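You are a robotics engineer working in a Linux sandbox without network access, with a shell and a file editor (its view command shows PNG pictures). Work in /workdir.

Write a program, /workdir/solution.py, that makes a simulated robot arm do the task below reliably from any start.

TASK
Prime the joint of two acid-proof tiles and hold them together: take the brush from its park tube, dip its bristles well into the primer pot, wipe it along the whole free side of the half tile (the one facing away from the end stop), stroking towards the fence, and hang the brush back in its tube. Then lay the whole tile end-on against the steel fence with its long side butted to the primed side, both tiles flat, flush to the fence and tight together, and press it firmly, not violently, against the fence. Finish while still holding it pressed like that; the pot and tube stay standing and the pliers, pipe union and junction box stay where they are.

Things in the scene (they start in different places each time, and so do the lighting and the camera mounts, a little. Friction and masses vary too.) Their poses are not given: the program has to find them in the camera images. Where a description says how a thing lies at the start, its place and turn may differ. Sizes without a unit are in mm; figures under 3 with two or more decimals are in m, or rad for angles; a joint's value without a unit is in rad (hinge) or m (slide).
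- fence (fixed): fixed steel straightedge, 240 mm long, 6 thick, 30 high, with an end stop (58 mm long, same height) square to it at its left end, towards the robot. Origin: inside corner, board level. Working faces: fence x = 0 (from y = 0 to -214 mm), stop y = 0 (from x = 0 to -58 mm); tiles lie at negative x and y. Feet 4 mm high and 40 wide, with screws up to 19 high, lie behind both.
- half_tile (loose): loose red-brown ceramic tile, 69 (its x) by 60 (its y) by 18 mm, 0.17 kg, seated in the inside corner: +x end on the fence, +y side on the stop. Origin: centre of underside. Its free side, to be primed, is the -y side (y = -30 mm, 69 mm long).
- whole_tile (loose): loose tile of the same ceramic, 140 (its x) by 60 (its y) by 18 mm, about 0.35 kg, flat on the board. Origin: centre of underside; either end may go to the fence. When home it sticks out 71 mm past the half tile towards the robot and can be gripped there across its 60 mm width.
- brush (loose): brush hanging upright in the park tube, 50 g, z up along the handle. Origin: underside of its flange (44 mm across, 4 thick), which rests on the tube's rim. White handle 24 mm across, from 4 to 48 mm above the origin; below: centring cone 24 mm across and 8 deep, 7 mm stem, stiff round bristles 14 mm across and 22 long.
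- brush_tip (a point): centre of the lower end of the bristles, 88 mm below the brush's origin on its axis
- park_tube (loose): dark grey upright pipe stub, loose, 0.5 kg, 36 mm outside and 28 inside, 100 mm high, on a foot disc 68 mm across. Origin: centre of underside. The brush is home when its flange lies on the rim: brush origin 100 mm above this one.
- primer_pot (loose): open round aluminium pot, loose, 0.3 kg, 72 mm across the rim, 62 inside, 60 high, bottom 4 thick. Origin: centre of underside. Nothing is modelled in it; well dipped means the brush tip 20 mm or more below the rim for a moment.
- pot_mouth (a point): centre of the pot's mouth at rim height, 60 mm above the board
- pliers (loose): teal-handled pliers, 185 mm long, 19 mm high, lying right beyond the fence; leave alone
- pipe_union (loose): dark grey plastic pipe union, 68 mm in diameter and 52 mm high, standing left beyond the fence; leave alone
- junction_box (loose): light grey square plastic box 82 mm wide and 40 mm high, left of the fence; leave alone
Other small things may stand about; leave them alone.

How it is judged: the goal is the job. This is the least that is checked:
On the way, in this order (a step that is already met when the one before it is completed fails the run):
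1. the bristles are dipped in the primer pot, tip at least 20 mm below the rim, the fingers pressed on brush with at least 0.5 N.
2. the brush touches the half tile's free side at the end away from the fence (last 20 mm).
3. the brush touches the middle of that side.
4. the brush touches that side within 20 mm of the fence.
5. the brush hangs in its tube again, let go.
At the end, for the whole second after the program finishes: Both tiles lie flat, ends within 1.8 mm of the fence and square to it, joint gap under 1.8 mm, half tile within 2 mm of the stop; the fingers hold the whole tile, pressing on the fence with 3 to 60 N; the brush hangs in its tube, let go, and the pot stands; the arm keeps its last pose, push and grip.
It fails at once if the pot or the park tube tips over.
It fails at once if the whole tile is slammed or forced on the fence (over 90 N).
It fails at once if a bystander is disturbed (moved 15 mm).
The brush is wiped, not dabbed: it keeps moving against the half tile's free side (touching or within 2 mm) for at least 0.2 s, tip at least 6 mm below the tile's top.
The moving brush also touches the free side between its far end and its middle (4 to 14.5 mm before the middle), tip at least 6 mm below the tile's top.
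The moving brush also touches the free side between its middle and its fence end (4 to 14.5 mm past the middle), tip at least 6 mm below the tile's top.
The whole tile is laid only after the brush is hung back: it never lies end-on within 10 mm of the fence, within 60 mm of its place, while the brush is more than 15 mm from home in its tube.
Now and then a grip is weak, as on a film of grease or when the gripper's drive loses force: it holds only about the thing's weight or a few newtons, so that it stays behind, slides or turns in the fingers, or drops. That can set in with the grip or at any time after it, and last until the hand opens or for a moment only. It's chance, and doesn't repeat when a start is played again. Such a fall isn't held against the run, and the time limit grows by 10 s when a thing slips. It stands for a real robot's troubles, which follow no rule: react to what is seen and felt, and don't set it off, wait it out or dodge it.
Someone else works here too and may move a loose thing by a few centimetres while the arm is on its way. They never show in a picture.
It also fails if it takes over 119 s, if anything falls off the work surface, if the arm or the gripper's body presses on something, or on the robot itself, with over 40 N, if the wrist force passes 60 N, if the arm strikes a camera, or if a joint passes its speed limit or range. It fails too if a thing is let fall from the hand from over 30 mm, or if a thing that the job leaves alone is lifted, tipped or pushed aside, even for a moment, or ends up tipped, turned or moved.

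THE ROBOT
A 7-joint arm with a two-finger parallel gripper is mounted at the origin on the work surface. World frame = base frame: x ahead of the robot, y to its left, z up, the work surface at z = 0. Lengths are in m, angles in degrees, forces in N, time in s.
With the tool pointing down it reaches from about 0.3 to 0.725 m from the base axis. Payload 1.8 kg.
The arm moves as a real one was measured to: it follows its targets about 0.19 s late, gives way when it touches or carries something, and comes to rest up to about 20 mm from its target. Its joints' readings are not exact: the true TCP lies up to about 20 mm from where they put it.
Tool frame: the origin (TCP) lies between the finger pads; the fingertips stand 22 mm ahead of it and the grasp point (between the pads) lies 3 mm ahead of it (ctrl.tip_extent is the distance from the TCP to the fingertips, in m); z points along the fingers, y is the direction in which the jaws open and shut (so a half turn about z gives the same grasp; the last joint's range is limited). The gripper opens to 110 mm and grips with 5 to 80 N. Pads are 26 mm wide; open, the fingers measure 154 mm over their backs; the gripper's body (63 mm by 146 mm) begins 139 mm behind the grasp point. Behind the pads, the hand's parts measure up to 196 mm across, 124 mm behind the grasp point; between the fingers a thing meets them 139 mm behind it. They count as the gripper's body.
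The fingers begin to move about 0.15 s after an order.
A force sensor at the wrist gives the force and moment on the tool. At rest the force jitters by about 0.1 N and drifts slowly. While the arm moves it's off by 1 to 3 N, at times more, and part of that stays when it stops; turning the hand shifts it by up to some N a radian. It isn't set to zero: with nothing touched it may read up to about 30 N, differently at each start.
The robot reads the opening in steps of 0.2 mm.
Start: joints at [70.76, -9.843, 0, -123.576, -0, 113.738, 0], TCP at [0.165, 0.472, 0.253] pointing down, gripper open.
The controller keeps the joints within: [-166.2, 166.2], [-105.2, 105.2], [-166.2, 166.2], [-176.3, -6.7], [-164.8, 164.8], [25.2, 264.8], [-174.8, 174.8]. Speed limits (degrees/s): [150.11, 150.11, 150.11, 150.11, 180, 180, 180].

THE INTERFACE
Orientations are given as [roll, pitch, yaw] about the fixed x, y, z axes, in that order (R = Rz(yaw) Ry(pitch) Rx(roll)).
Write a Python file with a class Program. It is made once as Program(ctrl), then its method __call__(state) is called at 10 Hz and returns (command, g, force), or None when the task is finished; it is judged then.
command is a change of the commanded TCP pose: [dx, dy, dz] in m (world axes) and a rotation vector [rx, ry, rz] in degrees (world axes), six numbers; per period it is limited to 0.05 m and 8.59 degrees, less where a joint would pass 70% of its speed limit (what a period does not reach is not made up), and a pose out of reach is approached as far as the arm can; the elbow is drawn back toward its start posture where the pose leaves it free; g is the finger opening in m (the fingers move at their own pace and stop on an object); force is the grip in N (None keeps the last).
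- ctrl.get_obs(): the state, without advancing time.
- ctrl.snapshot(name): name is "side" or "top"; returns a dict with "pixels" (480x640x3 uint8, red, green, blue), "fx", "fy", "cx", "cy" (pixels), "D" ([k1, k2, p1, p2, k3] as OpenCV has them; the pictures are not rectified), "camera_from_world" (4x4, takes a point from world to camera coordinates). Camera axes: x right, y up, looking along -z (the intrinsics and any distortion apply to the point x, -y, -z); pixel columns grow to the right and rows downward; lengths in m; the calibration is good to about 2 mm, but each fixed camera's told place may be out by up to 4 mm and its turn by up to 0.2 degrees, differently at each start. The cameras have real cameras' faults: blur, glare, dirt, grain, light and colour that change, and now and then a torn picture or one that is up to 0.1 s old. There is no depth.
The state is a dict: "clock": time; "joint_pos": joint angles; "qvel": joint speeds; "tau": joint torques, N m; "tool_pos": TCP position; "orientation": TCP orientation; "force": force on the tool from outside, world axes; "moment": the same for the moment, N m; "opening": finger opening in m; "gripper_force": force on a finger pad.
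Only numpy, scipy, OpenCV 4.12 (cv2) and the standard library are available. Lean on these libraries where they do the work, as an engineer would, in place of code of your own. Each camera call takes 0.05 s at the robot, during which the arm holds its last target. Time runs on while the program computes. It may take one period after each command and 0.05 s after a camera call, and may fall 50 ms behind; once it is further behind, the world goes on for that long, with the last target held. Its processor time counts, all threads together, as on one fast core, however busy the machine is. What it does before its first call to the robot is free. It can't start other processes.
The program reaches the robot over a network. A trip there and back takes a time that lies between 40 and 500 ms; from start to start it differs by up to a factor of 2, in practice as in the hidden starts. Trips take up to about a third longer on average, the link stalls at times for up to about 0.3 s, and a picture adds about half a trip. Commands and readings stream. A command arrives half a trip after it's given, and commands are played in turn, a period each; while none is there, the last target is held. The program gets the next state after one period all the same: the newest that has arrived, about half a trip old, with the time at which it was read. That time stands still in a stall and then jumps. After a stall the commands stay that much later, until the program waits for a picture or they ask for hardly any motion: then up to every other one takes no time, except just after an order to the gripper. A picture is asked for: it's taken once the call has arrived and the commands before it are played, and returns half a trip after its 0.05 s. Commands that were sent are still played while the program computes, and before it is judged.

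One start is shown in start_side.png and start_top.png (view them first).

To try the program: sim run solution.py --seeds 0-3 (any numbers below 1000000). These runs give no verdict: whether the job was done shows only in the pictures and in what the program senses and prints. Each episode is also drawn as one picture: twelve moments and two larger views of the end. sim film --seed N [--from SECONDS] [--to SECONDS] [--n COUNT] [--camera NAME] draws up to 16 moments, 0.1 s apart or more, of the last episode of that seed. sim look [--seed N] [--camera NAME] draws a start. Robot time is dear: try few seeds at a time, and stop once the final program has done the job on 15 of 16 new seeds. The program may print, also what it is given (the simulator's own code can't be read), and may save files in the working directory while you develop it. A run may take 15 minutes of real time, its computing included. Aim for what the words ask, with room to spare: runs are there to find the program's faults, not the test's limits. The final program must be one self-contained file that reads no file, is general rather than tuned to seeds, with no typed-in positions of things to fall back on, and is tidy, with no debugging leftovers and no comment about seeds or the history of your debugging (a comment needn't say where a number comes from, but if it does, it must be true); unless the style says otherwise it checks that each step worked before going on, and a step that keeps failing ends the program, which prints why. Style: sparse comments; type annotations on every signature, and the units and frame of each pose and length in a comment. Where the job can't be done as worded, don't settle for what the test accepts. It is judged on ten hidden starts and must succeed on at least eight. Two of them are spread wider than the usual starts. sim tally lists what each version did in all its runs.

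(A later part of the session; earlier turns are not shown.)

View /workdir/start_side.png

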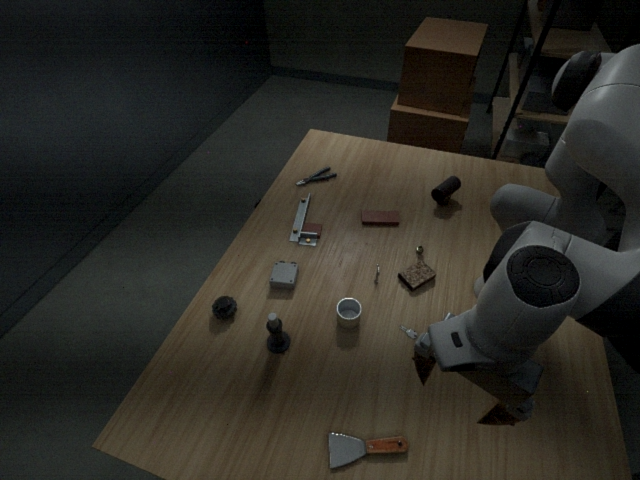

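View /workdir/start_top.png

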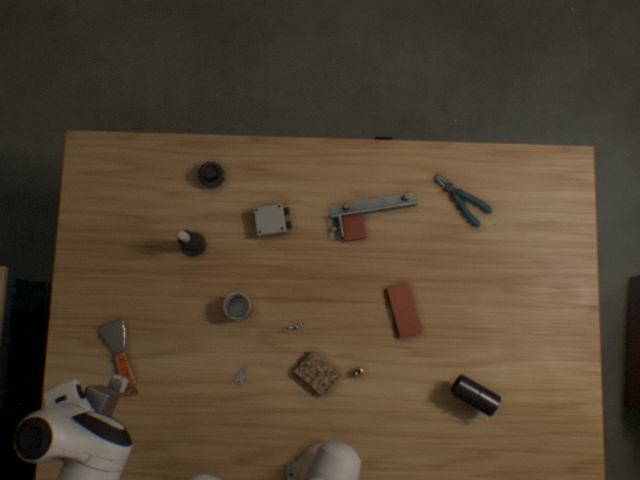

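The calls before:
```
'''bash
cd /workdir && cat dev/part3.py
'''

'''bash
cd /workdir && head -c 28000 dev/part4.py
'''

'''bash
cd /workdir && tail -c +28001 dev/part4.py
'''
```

```text


# ---------------------------------------------------------------- motion

def wrench_at(force: Array, lever: Array) -> Array:
    """Wrench at the TCP of a force (N) that acts at lever (m) from it; world axes."""
    return np.r_[force, np.cross(lever, force)]


class Arm:
    """Makes the true TCP follow a reference pose in spite of joint friction, softness and delay."""

    FRICTION = np.array([0.9, 1.2, 0.8, 1.0, 0.83, 0.73, 0.54])  # N m
    JOINT_STIFFNESS = np.diag([180.0, 52, 250, 36, 29, 22, 13])  # N m/rad
    TOOL_STIFFNESS = np.diag([180.0] * 3 + [10.5] * 3)  # N/m, N m/rad
    SAG = 1.5  # N of the hand's weight that the robot does not make up for
    JOINT_STEP = 9 * DEG  # most that a joint is asked to turn in a period
    LEVER = np.array([1, 1, 1, 0.15, 0.15, 0.15])  # m per rad, to weigh turns against shifts

    def __init__(self, scene: Scene, state: dict) -> None:
        self.scene = scene
        self.wrenches: deque[Array] = deque(maxlen=3)
        self.read(state)
        self.target = joint_frames(self.joints)[7]  # last commanded pose, in the robot's own reckoning
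        self.ref = self.pose
        self.trail = deque([self.ref], maxlen=9)
        self.trim = np.zeros(6)  # integrated correction: m, rad, world axes
        self.lean = np.zeros(7)  # share of each joint's friction that is fed forward
        self.push = np.zeros(6)  # wrench to exert at the TCP: N, N m, world axes
        self.steer = np.eye(6)  # projects onto the directions in which the pose is corrected
        self.error = np.zeros(6)  # m, rad, world axes
        self.tare()

    def read(self, state: dict) -> None:
        self.state = state
        self.joints = np.radians(state["joint_pos"])
        self.pose = self.scene.place("hand", self.joints)
        self.wrenches.append(np.r_[state["force"], state["moment"]])
        self.jacobian = jacobian(self.joints)
        self.speed = np.linalg.norm(self.LEVER * (self.jacobian @ np.radians(state["qvel"])))  # m/s

    @property
    def felt(self) -> Array:
        """Wrench on the tool since it was last tared: N, N m, world axes."""
        return self.wrenches[-1] - self.zero

    @property
    def exerted(self) -> Array:
        """Smoothed wrench that the tool puts on other things: N, N m, world axes."""
        return self.zero - np.mean(self.wrenches, axis=0)

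    def tare(self) -> None:
        self.zero = np.mean(self.wrenches, axis=0)

    def rest(self) -> None:
        """Takes the present pose as the reference and stops pushing."""
        self.ref = self.pose
        self.trail.extend([self.ref] * self.trail.maxlen)
        self.push, self.steer = np.zeros(6), np.eye(6)

    def press(self, axes: Array, force: Array, point: Array, glide: Any = 0, twist: bool = False) -> Array:
        """One step of pressing, at a point (m, world), with force (N) along axes (rows, world).

        The force builds up only as fast as the contact answers. glide (m, world) is added to the reference.
        With twist the tool also turns about the vertical until the force acts through that point.
        """
        exerted = self.exerted
        wanted = np.minimum(force, axes @ exerted[:3] + 3.0)
        self.push += 0.3 * (wrench_at(wanted @ axes, point - self.pose[:3, 3]) - self.push)
        free = block_diag(axes.T @ axes, np.diag([0, 0, float(twist)]))
        self.steer = np.eye(6) - free
        creep = np.clip(wanted - axes @ exerted[:3], -2.5, 2.5) * 0.12 * MM @ axes
        turn = twist * np.clip((self.push[5] - exerted[5]) * 0.2 * DEG, -0.1 * DEG, 0.1 * DEG)
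        return self.step(shifted(self.ref, np.r_[creep + glide, 0, 0, turn]))

    def step(self, ref: Array | None = None) -> Array:
        """The command that follows the reference to this pose."""
        ref = self.ref if ref is None else ref
        jac = self.jacobian
        inverse = np.linalg.pinv(jac, rcond=0.02)
        # The readings are late by an unknown time, so compare them with the nearest recent reference.
        errors = [between(self.pose, past) for past in list(self.trail)[:-2] or self.trail]
        self.error = min(errors, key=lambda error: np.linalg.norm(self.LEVER * (self.steer @ error)))
        error = self.steer @ self.error
        velocity = between(self.ref, ref) / PERIOD
        pace = np.linalg.norm(self.LEVER * between(self.trail[0], ref))
        wanted = inverse @ (velocity / (0.6 * DEG) + error / (0.2 * DEG))
        self.lean += 0.4 * (np.clip(wanted, -1, 1) - self.lean)
        limit = 0.004 / self.LEVER
        self.trim += 0.09 / (1 + (pace / 0.04) ** 2) * np.clip(error, -limit, limit)
        self.trim = np.clip(self.trim, -0.025 / self.LEVER, 0.025 / self.LEVER)
        give = jac @ np.linalg.inv(jac.T @ self.TOOL_STIFFNESS @ jac + self.JOINT_STIFFNESS)
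        torque = 0.8 * self.FRICTION * self.lean + jac.T @ self.push + jac[2] * self.SAG
        misreading = between(self.pose, joint_frames(self.joints)[7])
        command = between(self.target, shifted(ref, misreading + self.trim + give @ torque))
        command /= max(1.0, np.linalg.norm(command[:3]) / 0.048, np.linalg.norm(command[3:]) / (8.3 * DEG))
        self.target, self.ref = shifted(self.target, command), ref
        self.trail.append(ref)
        return np.r_[command[:3], command[3:] / DEG]

    def wait(self, seconds: float) -> Steps:
        for _ in range(round(seconds / PERIOD)):
            yield self.step()

    def move(self, goal: Array, speed: float = 0.3, until: Callable[[], bool] | None = None) -> Steps:
        """Moves straight to a pose at up to speed (m/s); returns whether until cut the move short."""
        if goal[2, 2] > 0 or goal[2, 3] < 0:
            raise Trouble("the hand would point upwards or go into the board")
        start, twist = self.ref, between(self.ref, goal)
        length = max(np.linalg.norm(twist[:3]), np.linalg.norm(twist[3:]) * 0.35)
        speed = min(speed, np.sqrt(0.8 * length) + 0.01)
        ramp = max(1, round(speed / 0.8 / PERIOD))
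        profile = np.convolve(np.ones(max(1, int(np.ceil(length / speed / PERIOD)))), np.ones(ramp))
        done = 0.0
        for share in profile / profile.sum():
            strain = np.abs(np.linalg.pinv(self.jacobian, rcond=0.02) @ twist).max() * share / self.JOINT_STEP
            pieces = int(np.clip(np.ceil(strain), 1, 3))
            for _ in range(pieces):
                if until and until():
                    return True
                done += share / pieces
                yield self.step(shifted(start, done * twist))
        return False

    def settle(self, tolerance: float = 2 * MM, seconds: float = 2.0,
               until: Callable[[], bool] | None = None) -> Steps:
        """Waits until the TCP rests within tolerance (m) of the reference; returns whether until fired."""
        for _ in range(round(seconds / PERIOD)):
            if until and until():
                return True
            yield self.step()
            miss = np.linalg.norm(self.LEVER * (self.steer @ between(self.pose, self.ref)))
            if miss < tolerance and self.speed < 0.006:
                break
        return False
```

```text


# ---------------------------------------------------------------- the job

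UP = np.array([0.0, 0, 1])
TIP = np.array([0, 0, -0.088])  # m, brush frame
CARRY = 0.13  # m, height of the brush tip above the board while travelling
TILE_HOME = pose((-0.07, -0.09, 0))  # the whole tile's place, fence frame
TILE_GRIP = 0.03  # m from the whole tile's centre towards the robot
TILE_WEIGHT = 3.4  # N
SQUEEZE, SOUND = 60.0, 45.0  # N: the grip asked for, and the least that a sound grip shows


def wrapped(angle: float) -> float:
    return (angle + np.pi) % (2 * np.pi) - np.pi


class Program:
    def __init__(self, ctrl: Any) -> None:
        self.ctrl = ctrl
        self.scene = Scene()
        self.arm: Arm | None = None
        self.opening, self.squeeze = 0.07, SQUEEZE  # m, N
        self.watch: tuple[float, float] | None = None  # least opening (m) and pad force (N) of a sound grip
        self.dipped = self.wiped = False
        self.steps = self.job()

    def __call__(self, state: dict) -> tuple[Array, float, float] | None:
        if self.arm is None:
            self.arm = Arm(self.scene, state)
        self.arm.read(state)
        try:
            if self.watch and (state["opening"] < self.watch[0] or state["gripper_force"] < self.watch[1]):
                command = self.steps.throw(Trouble("the grip gave way"))
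            else:
                command = next(self.steps)
        except StopIteration:
            return None
        except Trouble as trouble:
            self.say(f"giving up: {trouble}")
            return None
        return command, self.opening, self.squeeze

    def say(self, text: str) -> None:
        print(f"{self.arm.state['clock']:5.1f} s  {text}")

    def job(self) -> Steps:
        yield from self.insist(self.survey, self.back_away, 4)
        yield from self.insist(self.calibrate, tries=4)
        yield from self.insist(self.prime, self.mend_brush)
        yield from self.insist(self.lay, self.set_tile_down)

    def insist(self, step: Callable[[], Steps], remedy: Callable[[], Steps] | None = None, tries: int = 6) -> Steps:
        """Runs a step until it works, with the remedy after each failure."""
        for left in reversed(range(tries)):
            try:
                return (yield from step())
            except Trouble as trouble:
                self.watch = None
                if not left:
                    raise
                self.say(f"{step.__name__}: {trouble}")
            self.arm.rest()
            yield from self.arm.wait(0.2)
            if remedy:
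                yield from self.insist(remedy, tries=3)

    # ---- looking

    def shoot(self, camera: str = "side") -> Shot:
        data = self.ctrl.snapshot(camera)
        self.arm.read(self.ctrl.get_obs())
        self.arm.trail.extend([self.arm.ref] * 3)
        return Shot(camera, data, self.arm.state)

    def see_hand(self, shot: Shot, radius: float) -> float:
        return self.scene.observe(shot, "hand", hand_parts(round(shot.opening / MM)), radius, least=0.35)

    def look(self) -> Shot:
        """A side picture, with the hand's place brought up to date."""
        for _ in range(2):
            shot = self.shoot()
            self.scene.reset("slack")
            if self.see_hand(shot, 5):
                break
        self.arm.read(self.arm.state)
        return shot

    def relocate(self, shot: Shot, name: str, parts: list[Solid]) -> float:
        """Finds a loose thing again; returns how far (m) it is from where it was."""
        scene = self.scene
        before = scene.get(name)
        for attempt in range(3):
            shot = self.shoot() if attempt else shot
            scene.reset(name)
            score = (scene.observe(shot, name, parts, 26, 28 if name == "tile" else 0, least=0.42)
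                     or scene.observe(shot, name, parts, 1, least=0.3))
            if score:
                moved = float(np.linalg.norm(scene.get(name)[:2] - before[:2]))
                if DEBUG: self.say(f"  {name} {score:.2f} {(scene.get(name) - before) * 1e3}")
                if moved > 8 * MM:
                    self.say(f"the {name} has moved by {moved / MM:.0f} mm")
                return moved
        raise Trouble(f"lost sight of the {name}")

    def see_held(self, shot: Shot, parts: list[Solid], trusted: bool = True) -> tuple[float, float]:
        """How far the held thing has slid (m) and turned (rad) in the fingers.

        A trusted grip is known better than a picture can tell, and stands unless two pictures clearly differ.
        """
        scene = self.scene
        mean, cov, before = scene.mean.copy(), scene.cov.copy(), scene.get("held")
        for attempt in range(2):
            shot = self.shoot() if attempt else shot
            expected = scene.match(shot, "held", parts, 1, step=0.5)[0]
            scene.reset("held")
            score = scene.observe(shot, "held", parts, 13, 8 if expected > 0.4 else 44, least=0.38)
            change = scene.get("held") - before
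            slid, turned = float(np.linalg.norm(change[:3])), abs(change[4])
            if DEBUG: self.say(f"  held {expected:.2f} {score:.2f} {change[[0, 2, 4]] * (1e3, 1e3, 57.3)}")
            small, better = slid < 4 * MM and turned < 2.5 * DEG, score > expected + 0.08
            if score and (small and not trusted or better and not small and (attempt or not trusted)):
                return slid, turned
            scene.mean, scene.cov = mean.copy(), cov.copy()
            if score and (small or not better):
                break
        return 0.0, 0.0

    def check_held(self, shot: Shot, parts: list[Solid]) -> None:
        slid, turned = self.see_held(shot, parts)
        if slid > 6 * MM or turned > 3.5 * DEG:
            raise Trouble(f"it slipped in the fingers by {slid / MM:.0f} mm and {turned / DEG:.0f} degrees")

    def survey(self) -> Steps:
        self.scene = self.arm.scene = Scene()
        self.first_top, side = self.shoot("top"), self.shoot()
        if not self.see_hand(side, 20):
            raise Trouble("the hand does not show in the side picture")
        for name, parts in (("fence", FENCE), ("tile", TILE), ("tube", PARKED), ("pot", POT)):
            self.scene.find(self.first_top, side, name, parts)
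        self.arm.read(self.arm.state)
        self.arm.rest()
        self.aside = self.arm.pose  # from here the arm hides nothing
        self.yaw = self.scene.get("fence")[2]
        yield self.arm.step()

    def back_away(self) -> Steps:
        yield from self.arm.move(pose(rotvec=(0, 0, 5 * DEG)) @ self.arm.ref)
        yield from self.arm.settle(0.02)

    def calibrate(self) -> Steps:
        """Shows the fingers to both cameras."""
        tilted = pose((0.53, 0.17, 0.23), (0, -32 * DEG, 0)) @ down((0, 0, 0), 0)  # m, world
        yield from self.arm.move(tilted, 0.4)
        yield from self.arm.settle(0.02)
        self.scene.reset("slack")
        if not all(self.see_hand(self.shoot(camera), 10) for camera in ("side", "top")):
            raise Trouble("the hand does not show in both pictures")

    def stand_aside(self) -> Generator[Array, None, tuple[Shot, Shot]]:
        """Clears the view; returns a top and a side picture."""
        yield from self.rise(0.22)
        yield from self.arm.move(self.aside, 0.4)
        yield from self.arm.settle(0.02)
        return self.shoot("top"), self.shoot()

    # ---- handling

    def held(self, mean: Array | None = None) -> Array:
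        return self.scene.place("held", self.arm.joints, mean)

    def hand_for(self, goal: Array) -> Array:
        """The tool pose that puts the held thing at this pose."""
        return goal @ np.linalg.inv(self.held()) @ self.scene.place("hand", self.arm.joints)

    def rise(self, height: float, speed: float = 0.2) -> Steps:
        """Moves straight up to a TCP height (m, world)."""
        if height > self.arm.ref[2, 3]:
            yield from self.arm.move(pose(UP * (height - self.arm.ref[2, 3])) @ self.arm.ref, speed)

    def fingers(self, opening: float) -> Steps:
        """Moves the fingers gently to an opening (m) and waits until they are there or on a thing."""
        self.watch = None
        start = self.arm.state["opening"]
        for self.opening in np.linspace(start, opening, 2 + int(abs(opening - start) / 0.012))[1:]:
            yield self.arm.step()
        for _ in range(15):
            state = self.arm.state
            if abs(state["opening"] - opening) < 3 * MM or (opening < start and state["gripper_force"] > SOUND):
                break
            yield self.arm.step()

    def grasp(self, thing: Array, width: float) -> Steps:
        """Closes the fingers on a thing of this width (m) whose y axis lies along the jaws."""
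        self.squeeze = SQUEEZE
        yield from self.fingers(width - 0.012)
        self.opening = 0.0
        yield from self.arm.wait(0.2)
        local = np.linalg.inv(self.arm.pose) @ thing
        pitch = np.arctan2(-local[0, 2], -local[2, 2])
        self.scene.grip = pose(local[:3, 3] * (1, 0, 1), (0, pitch, 0)) @ down((0, 0, 0), 0)
        self.scene.reset("held", 0, 0.2)
        state = self.arm.state
        if abs(state["opening"] - width + 3 * MM) > 5 * MM or state["gripper_force"] < SOUND:
            raise Trouble(f"poor grip: {state['opening'] / MM:.0f} mm, {state['gripper_force']:.0f} N")
        self.watch = (width - 0.01, SOUND)

    def guarded(self, goal: Array, speed: float, force: float) -> Generator[Array, None, bool]:
        """Moves to a tool pose; stops and returns True if a force (N) opposes the move."""
        arm = self.arm
        direction = between(arm.ref, goal)[:3]
        direction /= max(np.linalg.norm(direction), 1e-9)

        def opposed() -> bool:
            return -arm.felt[:3] @ direction > force

        stopped = (yield from arm.move(goal, speed, opposed)) or (yield from arm.settle(4 * MM, 0.8, opposed))
        if stopped:
            arm.rest()
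        return stopped

    def touch(self, shift: Array, force: float = 2.0) -> Generator[Array, None, bool]:
        """Feels its way along a shift (m, world); returns whether it met something."""
        self.arm.tare()
        return (yield from self.guarded(pose(shift) @ self.arm.ref, 0.015, force))

    def approach(self, name: str, parts: list[Solid], goal: Callable[[], Array],
                 tolerance: float) -> Generator[Array, None, Shot]:
        """Goes to a tool pose that depends on a loose thing, following it if it moves by over tolerance (m)."""
        for _ in range(4):
            yield from self.arm.move(goal(), 0.15)
            yield from self.arm.settle(0.008)
            shot = self.look()
            if self.relocate(shot, name, parts) < tolerance:
                return shot
        raise Trouble(f"the {name} does not keep still")

    # ---- priming

    def prime(self) -> Steps:
        if not self.watch:
            if self.wiped:
                return
            yield from self.take_brush()
        if not self.dipped:
            yield from self.dip()
        if not self.wiped:
            yield from self.wipe()
        yield from self.hang()

    def tip(self, mean: Array | None = None) -> Array:
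        """The held brush's tip (m, world)."""
        return apply(self.held(mean), TIP)

    def tip_at(self, xy: Array, height: float, yaw: float | None = None) -> Array:
        """The tool pose that holds the brush upright with its tip here (m, world)."""
        return self.hand_for(pose(np.r_[xy[:2], height] - TIP, (0, 0, self.yaw if yaw is None else yaw)))

    def lift_brush(self, speed: float = 0.2) -> Steps:
        yield from self.rise(self.arm.pose[2, 3] + CARRY - self.tip()[2], speed)

    def take_brush(self) -> Steps:
        arm, scene = self.arm, self.scene
        self.opening = 0.07

        def over(height: float) -> Array:  # m, TCP above the board
            return down((*scene.get("tube"), height), self.yaw)

        if np.linalg.norm(between(arm.ref, over(0.13)) * arm.LEVER) > 0.04:
            yield from self.rise(0.19)
            yield from arm.move(over(0.195), 0.4)
            yield from self.approach("tube", PARKED, lambda: over(0.195), 0.01)
        arm.tare()
        if (yield from self.guarded(over(0.13), 0.1, 5.0)):
            raise Trouble("the fingers struck something")
        yield from arm.settle(2.5 * MM)
        if self.relocate(self.look(), "tube", PARKED) > 3 * MM:
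            raise Trouble("the brush is not between the fingers")
        yield from self.grasp(pose((*scene.get("tube"), 0.1)), 0.024)
        yield from self.lift_brush(0.12)
        yield from arm.settle(0.01)
        self.check_held(self.look(), BRUSH)
        self.say("brush taken")

    def dip(self) -> Steps:
        arm, scene = self.arm, self.scene
        yield from arm.move(self.tip_at(scene.get("pot"), CARRY))
        shot = yield from self.approach("pot", POT, lambda: self.tip_at(scene.get("pot"), 0.085), 0.012)
        self.check_held(shot, BRUSH)
        arm.tare()
        if (yield from self.guarded(self.tip_at(scene.get("pot"), 0.011), 0.08, 4.0)) and self.tip()[2] > 0.03:
            raise Trouble("the brush struck the pot")
        # The pot's bottom, 4 mm above the board, tells the tip's height.
        if (yield from self.touch(-0.02 * UP)) and abs(self.tip()[2] - 0.004) < 4 * MM:
            if DEBUG: self.say(f"pot bottom {self.tip()[2] * 1e3 - 4:.1f}")
            scene.constrain(lambda mean: self.tip(mean)[2] - 0.004, MM)
        self.relocate(self.shoot(), "pot", POT)
        tip = self.tip()
        if tip[2] > 0.025 or np.linalg.norm(tip[:2] - scene.get("pot")) > 0.032:
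            raise Trouble("the bristles are not in the pot")
        self.dipped = True
        self.say(f"brush dipped {(0.06 - tip[2]) / MM:.0f} mm below the rim")
        yield from self.lift_brush(0.15)

    def wipe(self) -> Steps:
        arm, scene = self.arm, self.scene
        start, end, side, height = -0.065, -0.008, -0.067, 0.005  # m, of the tip, fence frame

        def beside(x: float, y: float, z: float) -> Array:  # m, of the tip, fence frame
            return self.tip_at(apply(scene.place("fence"), (x, y, 0)), z)

        def tip(mean: Array | None = None) -> Array:  # m, fence frame
            return apply(np.linalg.inv(scene.place("fence", mean=mean)), self.tip(mean))

        yield from arm.move(beside(start, side - 0.012, CARRY), 0.4)
        yield from arm.move(beside(start, side - 0.012, 0.035), 0.2)
        yield from arm.settle(0.008)
        self.check_held(self.look(), BRUSH)
        yield from arm.move(beside(start, side - 0.008, height), 0.05)
        yield from arm.settle()
        along, across = scene.place("fence")[:3, :2].T
        if not (yield from self.touch(0.02 * across, 1.2)) or abs(tip()[1] - side) > 6 * MM:
            raise Trouble("the brush did not meet the half tile's side")
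        if DEBUG: self.say(f"side {tip() * 1e3}")
        scene.constrain(lambda mean: tip(mean)[1] - side, 0.7 * MM)
        arm.read(arm.state)
        arm.ref = beside(start, tip()[1], height)
        for k in range(25):
            yield arm.press(across[None], np.array([2.4]), self.tip())
            if k > 5 and arm.exerted[:3] @ across > 1.4:
                break
        stroke = []  # tip x, y, z (m, fence frame) and side force (N)
        goal = beside(end + 0.003, side, height)
        for _ in range(60):
            glide = np.clip(between(arm.ref, goal)[:3] @ along, 0, 2 * MM) * along
            yield arm.press(across[None], np.array([2.8]), self.tip(), glide)
            stroke.append([*tip(), arm.exerted[:3] @ across])
            if tip()[0] > end - MM or (tip()[0] > end - 5 * MM and -arm.felt[:3] @ along > 2.5):
                break
        x, _, z, force = np.transpose(stroke)
        if DEBUG: self.say(f"stroke {len(x)} {np.array(stroke)[::4].T * [[1e3], [1e3], [1e3], [1]]}")
        arm.rest()
        yield from arm.move(beside(end - 0.015, side - 0.012, 0.015), 0.1)
        yield from arm.move(beside(-0.05, side - 0.012, 0.06), 0.2)
        yield from arm.settle(0.02)
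        self.check_held(self.look(), BRUSH)
        if x[0] > start + 7 * MM or x[-1] < end - 5 * MM or z.max() > 0.0105 or np.mean(force > 0.4) < 0.85:
            raise Trouble("the stroke did not cover the side")
        self.wiped = True
        self.say(f"side wiped from {-x[0] / MM:.0f} to {-x[-1] / MM:.0f} mm off the fence, tip {z.min() / MM:.0f} to "
                 f"{z.max() / MM:.0f} mm above the board, {force.min():.1f} to {force.max():.1f} N")
        yield from self.lift_brush()

    def hang(self, trusted: bool = True, yaw: float | None = None) -> Steps:
        arm, scene = self.arm, self.scene

        def over(height: float) -> Array:  # m, tip above the board
            return self.tip_at(scene.get("tube"), height, yaw)

        yield from arm.move(over(CARRY), 0.4)
        shot = yield from self.approach("tube", TUBE, lambda: over(CARRY), 0.01)
        self.see_held(shot, BRUSH, trusted)
        if yaw is not None:
            scene.observe(self.shoot("top"), "held", BRUSH, 3)
        yield from arm.move(over(0.112), 0.06)
        yield from arm.settle(2.5 * MM)
        yield from self.insert(yaw)

    def insert(self, yaw: float | None = None) -> Steps:
        """Lowers the brush, whose tip is over the tube's bore, and lets go."""
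        arm, scene = self.arm, self.scene
        arm.tare()
        if not (yield from self.guarded(self.tip_at(scene.get("tube"), 0.018, yaw), 0.06, 3.0)):
            yield from self.touch(-0.02 * UP)
        if DEBUG: self.say(f"rim {(self.held()[:3, 3] - (*scene.get('tube'), 0.1)) * 1e3}")
        if self.held()[2, 3] > 0.115:
            raise Trouble("the brush does not go into the tube")
        yield from self.fingers(0.07)
        if yaw is not None:
            yield from arm.move(arm.ref @ pose((0, 0, -0.06)), 0.15)
            yield from self.rise(0.22)
            yield from arm.settle(0.02)
        if not self.brush_is_home():
            raise Trouble("the brush does not hang in the tube")
        self.say("brush hung back")

    def brush_is_home(self) -> bool:
        for _ in range(2):
            shot = self.shoot()
            self.relocate(shot, "tube", PARKED)
            full, empty = (self.scene.match(shot, "tube", parts, 1)[0] for parts in (PARKED, TUBE))
            if DEBUG: self.say(f"  home {full:.2f} {empty:.2f}")
            if full > empty - 0.09:
                return True
        return False

    def mend_brush(self) -> Steps:
        """Ends with the brush held soundly or hanging in its tube."""
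        arm, scene = self.arm, self.scene
        yield from arm.settle(0.02)
        gripped, opening = self.opening == 0, arm.state["opening"]
        off_tube = np.linalg.norm(self.tip()[:2] - scene.get("tube")) if gripped else 0.0  # m
        if gripped and opening > 0.014 and (off_tube > 0.012 or self.tip()[2] > 0.03):
            yield from self.mend_grip()
            return
        if opening < 0.014:
            yield from self.rise(0.19)
        yield from self.fingers(0.07)
        if off_tube > 0.08 or not self.brush_is_home():
            yield from self.fetch_brush()

    def mend_grip(self) -> Steps:
        """Keeps the brush if it still sits well; otherwise hangs it up to take it afresh."""
        arm, scene = self.arm, self.scene
        self.watch = (0.014, 0.0)
        self.see_held(self.look(), BRUSH, False)
        grip = np.linalg.inv(self.held()) @ arm.pose  # tool in the brush frame
        tilt, tip = np.arccos(np.clip(-grip[2, 2], -1, 1)), self.tip()
        sound = arm.state["gripper_force"] > SOUND and grip[2, 3] < 0.042 and tilt < 4 * DEG
        if not sound and tip[2] < 0.11 and np.linalg.norm(tip[:2] - scene.get("tube")) < 6 * MM:
            yield from self.insert()
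            return
        if tip[2] < 0.025 and np.linalg.norm(tip[:2] - scene.get("pot")) > 0.04:
            clear = apply(pose(rotvec=(0, 0, self.yaw)), (-0.008, -0.008, 0.01))  # m, world: off the half tile
            yield from arm.move(pose(clear) @ arm.ref, 0.08)
        yield from self.lift_brush(0.12)
        if sound:
            self.watch = (0.014, SOUND)
        else:
            yield from self.hang(False, None if tilt < 25 * DEG else self.slanted_yaw(grip))

    def slanted_yaw(self, grip: Array) -> float:
        """The brush's yaw (rad, world) that suits the arm at the tube; grip is the tool in the brush frame."""
        x, y = self.scene.get("tube")
        return wrapped(np.arctan2(y, x) + 50 * DEG + (np.pi if grip[0, 2] < 0 else 0))

    def fetch_brush(self) -> Steps:
        """Picks up a fallen brush with the hand aslant, turns it upright and hangs it in the tube."""
        arm, scene = self.arm, self.scene
        top, side = yield from self.stand_aside()
        scene.find_fallen_brush(top, side, self.first_top)
        *middle, heading, tilt = scene.get("brush")
        if tilt < 0:
            heading, tilt = heading + np.pi, -tilt
        self.say(f"the brush has fallen and leans by {tilt / DEG:.0f} degrees")
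        bearing = np.arctan2(middle[1], middle[0])
        flip = np.pi * (abs(wrapped(heading - bearing)) > 125 * DEG)
        yaw = bearing + wrapped(heading + flip - bearing)
        axis = scene.place("brush")[:3, 2]
        for slant in np.arange(min(tilt, 40 * DEG), -DEG, -5 * DEG):
            tool = pose(middle, (0, 0, heading)) @ pose(rotvec=(0, slant, 0)) @ down((0, 0, 0), flip)
            # The fingertips pass the handle's axis as far as the flange and the board allow.
            skew = tilt - slant
            tips = middle + axis * (0.013 * np.sin(skew) - 0.018 + 0.012 * np.sin(skew)) + tool[:3, 2] * 0.014 * np.sin(skew)
            tips -= tool[:3, 2] * max(0.0, 0.003 + 0.013 * np.sin(slant) - tips[2]) / np.cos(slant)
            tool[:3, 3] = tips - tool[:3, 2] * self.ctrl.tip_extent
            if np.linalg.norm(apply(tool, (0, 0, -TOOL_LENGTH)) - (0, 0, LINKS[0][1])) < 0.76:
                break
        if tilt - slant > 85 * DEG:
            raise Trouble("the fallen brush is out of reach")
        self.opening = 0.05
        ready = tool @ pose((0, 0, -0.06))
        yield from self.swing(ready[:2, 3], yaw)
        yield from arm.move(pose(UP * max(0.0, 0.18 - ready[2, 3])) @ ready, 0.4)
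        yield from arm.move(ready)
        yield from arm.settle(0.004)
        self.look()
        arm.tare()
        yield from self.guarded(tool, 0.05, 4.0)
        yield from arm.settle()
        yield from self.grasp(scene.place("brush"), 0.024)
        yield from self.rise(0.25, 0.3)
        goal_yaw = self.slanted_yaw(np.linalg.inv(scene.grip))
        x, y = scene.get("tube")
        bearing = np.arctan2(y, x)
        yield from arm.move(down(arm.ref[:3, 3], yaw), 0.4)
        yield from self.swing((x, y), bearing + wrapped(goal_yaw - bearing))
        yield from self.hang(False, goal_yaw)

    def swing(self, xy: Sequence[float], yaw: float) -> Steps:
        """Travels high up to xy (m, world) and turns to yaw (rad) within the last joint's range."""
        start = self.arm.ref
        bearing = np.arctan2(start[1, 3], start[0, 3])
        now = bearing + wrapped(np.arctan2(start[1, 0], start[0, 0]) - bearing)
        if abs(yaw - now) > 170 * DEG:
            yield from self.arm.move(down((*(start[:2, 3] + xy) / 2, 0.25), (now + yaw) / 2), 0.4)
        yield from self.arm.move(down((*xy, 0.25), yaw), 0.4)

    # ---- laying

    def lay(self) -> Steps:
        yield from self.take_tile()
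        x, y, *_, turn = self.tile_offset()
        if not (-0.03 < x < 0.01 and -0.09 < y < 0.01 and abs(turn) < 8 * DEG):
            yield from self.carry_tile()
        yield from self.seat_tile()

    def tile_offset(self, tile: Array | None = None) -> Array:
        """How far the whole tile is from its place: m, rad, fence axes."""
        return between(TILE_HOME, np.linalg.inv(self.scene.place("fence")) @ (self.held() if tile is None else tile))

    def tile_at(self, x: float, y: float, z: float) -> Array:
        """The tool pose that holds the tile square, this far (m, fence axes) from its place."""
        return self.hand_for(self.scene.place("fence") @ pose((x, y, z)) @ TILE_HOME)

    def take_tile(self) -> Steps:
        arm, scene = self.arm, self.scene

        def over(height: float) -> Array:  # m, TCP above the board
            return scene.place("tile") @ down((-TILE_GRIP, 0, height), 0)

        low = self.ctrl.tip_extent + 5 * MM
        if np.linalg.norm(between(arm.ref, over(low))[:2]) > 0.1:
            yield from self.rise(0.2, 0.25)
            yield from arm.move(over(0.2), 0.45)
            yield from arm.move(over(0.07), 0.3)
        self.opening = 0.095
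        if np.linalg.norm(between(arm.ref, over(low)) * arm.LEVER) > 0.01:
            yield from self.rise(0.07)
            yield from self.approach("tile", TILE, lambda: over(0.07), 0.01)
        arm.tare()
        if (yield from self.guarded(over(low), 0.06, 3.0)):
            if arm.pose[2, 3] > self.ctrl.tip_extent + 9 * MM:
                raise Trouble("the fingers struck something")
            yield from arm.move(over(arm.pose[2, 3] + 4 * MM), 0.04)
        yield from arm.settle(2.5 * MM)
        if self.relocate(self.look(), "tile", TILE) > 6 * MM:
            raise Trouble("the tile is not between the fingers")
        arm.tare()
        yield from self.grasp(scene.place("tile"), 0.06)
        self.say("tile taken")

    def check_tile(self) -> None:
        self.check_held(self.look(), TILE)
        if self.arm.exerted[2] < TILE_WEIGHT / 4:
            raise Trouble("the tile's weight is not felt")

    def carry_tile(self) -> Steps:
        """Brings the tile low over the board by the fence, well to the side of its place."""
        arm = self.arm
        arm.push = wrench_at(TILE_WEIGHT * UP, self.held()[:3, 3] - arm.pose[:3, 3])
        yield from self.rise(arm.ref[2, 3] + 0.042, 0.08)
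        yield from arm.settle(0.015)
        self.check_tile()
        x, y = self.tile_offset()[:2]
        if x > -0.02 and y < -0.19:
            yield from arm.move(self.tile_at(-0.02, -0.19, 0.042), 0.2)  # round the fence's free end
        yield from arm.move(self.tile_at(-0.018, -0.085, 0.042), 0.2)
        yield from arm.move(self.tile_at(-0.012, -0.075, 0.008), 0.1)
        yield from arm.settle(0.008)
        self.check_tile()

    def seat_tile(self) -> Steps:
        """Sets the tile down, slides it along the fence up to the half tile and presses it home."""
        arm = self.arm
        fence = self.scene.place("fence")
        axes = fence[:3, [2, 0, 1]].T * [[-1], [1], [1]]  # towards the board, the fence and the half tile

        def exerted() -> Array:  # N along the axes
            return axes @ arm.exerted[:3]

        def press(force: Sequence[float], twist: bool) -> Array:
            """One step with force (N) along the first axes, acting through the joint."""
            if self.tile_offset()[0] > 9 * MM:
                raise Trouble("the fingers slid along the tile")
            remaining = between(arm.ref, self.tile_at(0, 0, 0))[:3] @ axes[2]  # m
            glide = np.clip(remaining, 0, 3 * MM) * axes[2] if len(force) == 3 and not twist else 0
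            return arm.press(axes[:len(force)], np.array(force), apply(self.held(), (0.025, 0, 0.007)), glide, twist)

        def bear(force: Sequence[float], done: Callable[[Array], bool], fault: str, twist: bool = False) -> Steps:
            streak = 0
            for k in range(90):
                yield press(force, twist)
                if DEBUG and k % 5 == 4: self.say(f"  {self.tile_offset() * np.r_[[1e3] * 3, [57.3] * 3]} {exerted()} {arm.felt[3:] @ fence[:3, :3]}")
                streak = streak + 1 if done(self.tile_offset()) else 0
                if streak > 1:
                    return
            raise Trouble(fault)

        def seated(offset: Array, tilt: float) -> bool:  # tilt in
```

```text
rad
            return (exerted()[1] > 14 and exerted()[2] > 4 and -5 * MM < offset[0] < 9 * MM and abs(offset[1]) < 4 * MM
                    and abs(offset[2]) < 2.5 * MM and np.abs(offset[3:5]).max() < tilt and abs(offset[5]) < 3 * DEG)

        x, y, z = self.tile_offset()[:3]
        yield from arm.move(self.tile_at(np.clip(x, -0.008, -0.002), min(y, -0.002), min(z, 0.001)), 0.05)
        yield from arm.settle(3 * MM, 0.6)
        yield from bear([2], lambda offset: exerted()[0] > -1, "the tile does not come down on the board")
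        yield from bear([2, 5], lambda offset: offset[0] > -4 * MM or exerted()[1] > 3, "the tile does not move")
        yield from bear([2, 4, 12], lambda offset: offset[1] > -3 * MM, "the tile does not reach the half tile")
        yield from bear([3, 5, 12], lambda offset: exerted()[2] > 10, "the joint does not close", True)
        yield from bear([4, 18, 9], lambda offset: seated(offset, DEG), "the tile does not seat on the fence", True)
        for k in range(25):
            yield press([4, 18, 9], True)
            if k > 6 and seated(self.tile_offset(), 0.35 * DEG):
                break
        yield from arm.wait(0.8)
        offset = self.tile_offset()
        if not seated(offset, DEG):
            raise Trouble("the tile does not stay pressed flat against the fence")
        self.say(f"done: pushing with {exerted()[1]:.0f} N at the fence and {exerted()[2]:.0f} N at the joint; by the arm's"
                 f" reckoning the tile is off by {np.round(offset[:3] / MM, 1)} mm, {np.round(offset[3:] / DEG, 1)} degrees")

    def set_tile_down(self) -> Steps:
        """Lets go of the tile on the board and finds it again."""
        arm, scene = self.arm, self.scene
        yield from arm.settle(0.02)
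        if self.opening == 0:
            tile = self.held()
            scene.reset("tile", (*tile[:2, 3], np.arctan2(tile[1, 0], tile[0, 0])))
            if arm.state["opening"] > 0.045:
                low = pose(UP * (self.ctrl.tip_extent + 5 * MM - arm.ref[2, 3])) @ arm.ref
                if arm.ref[2, 3] - low[2, 3] > 6 * MM and (yield from self.guarded(low, 0.05, 1.5)):
                    self.squeeze = 5.0  # lets a tilted tile swing flat
                    yield from self.guarded(low, 0.04, 12.0)
            else:
                yield from self.rise(0.065)
        self.squeeze = SQUEEZE
        yield from self.fingers(0.095)
        yield from arm.settle(0.015)
        try:
            self.relocate(self.look(), "tile", TILE)
        except Trouble:
            top, side = yield from self.stand_aside()
            scene.find(top, side, "tile", TILE)
```

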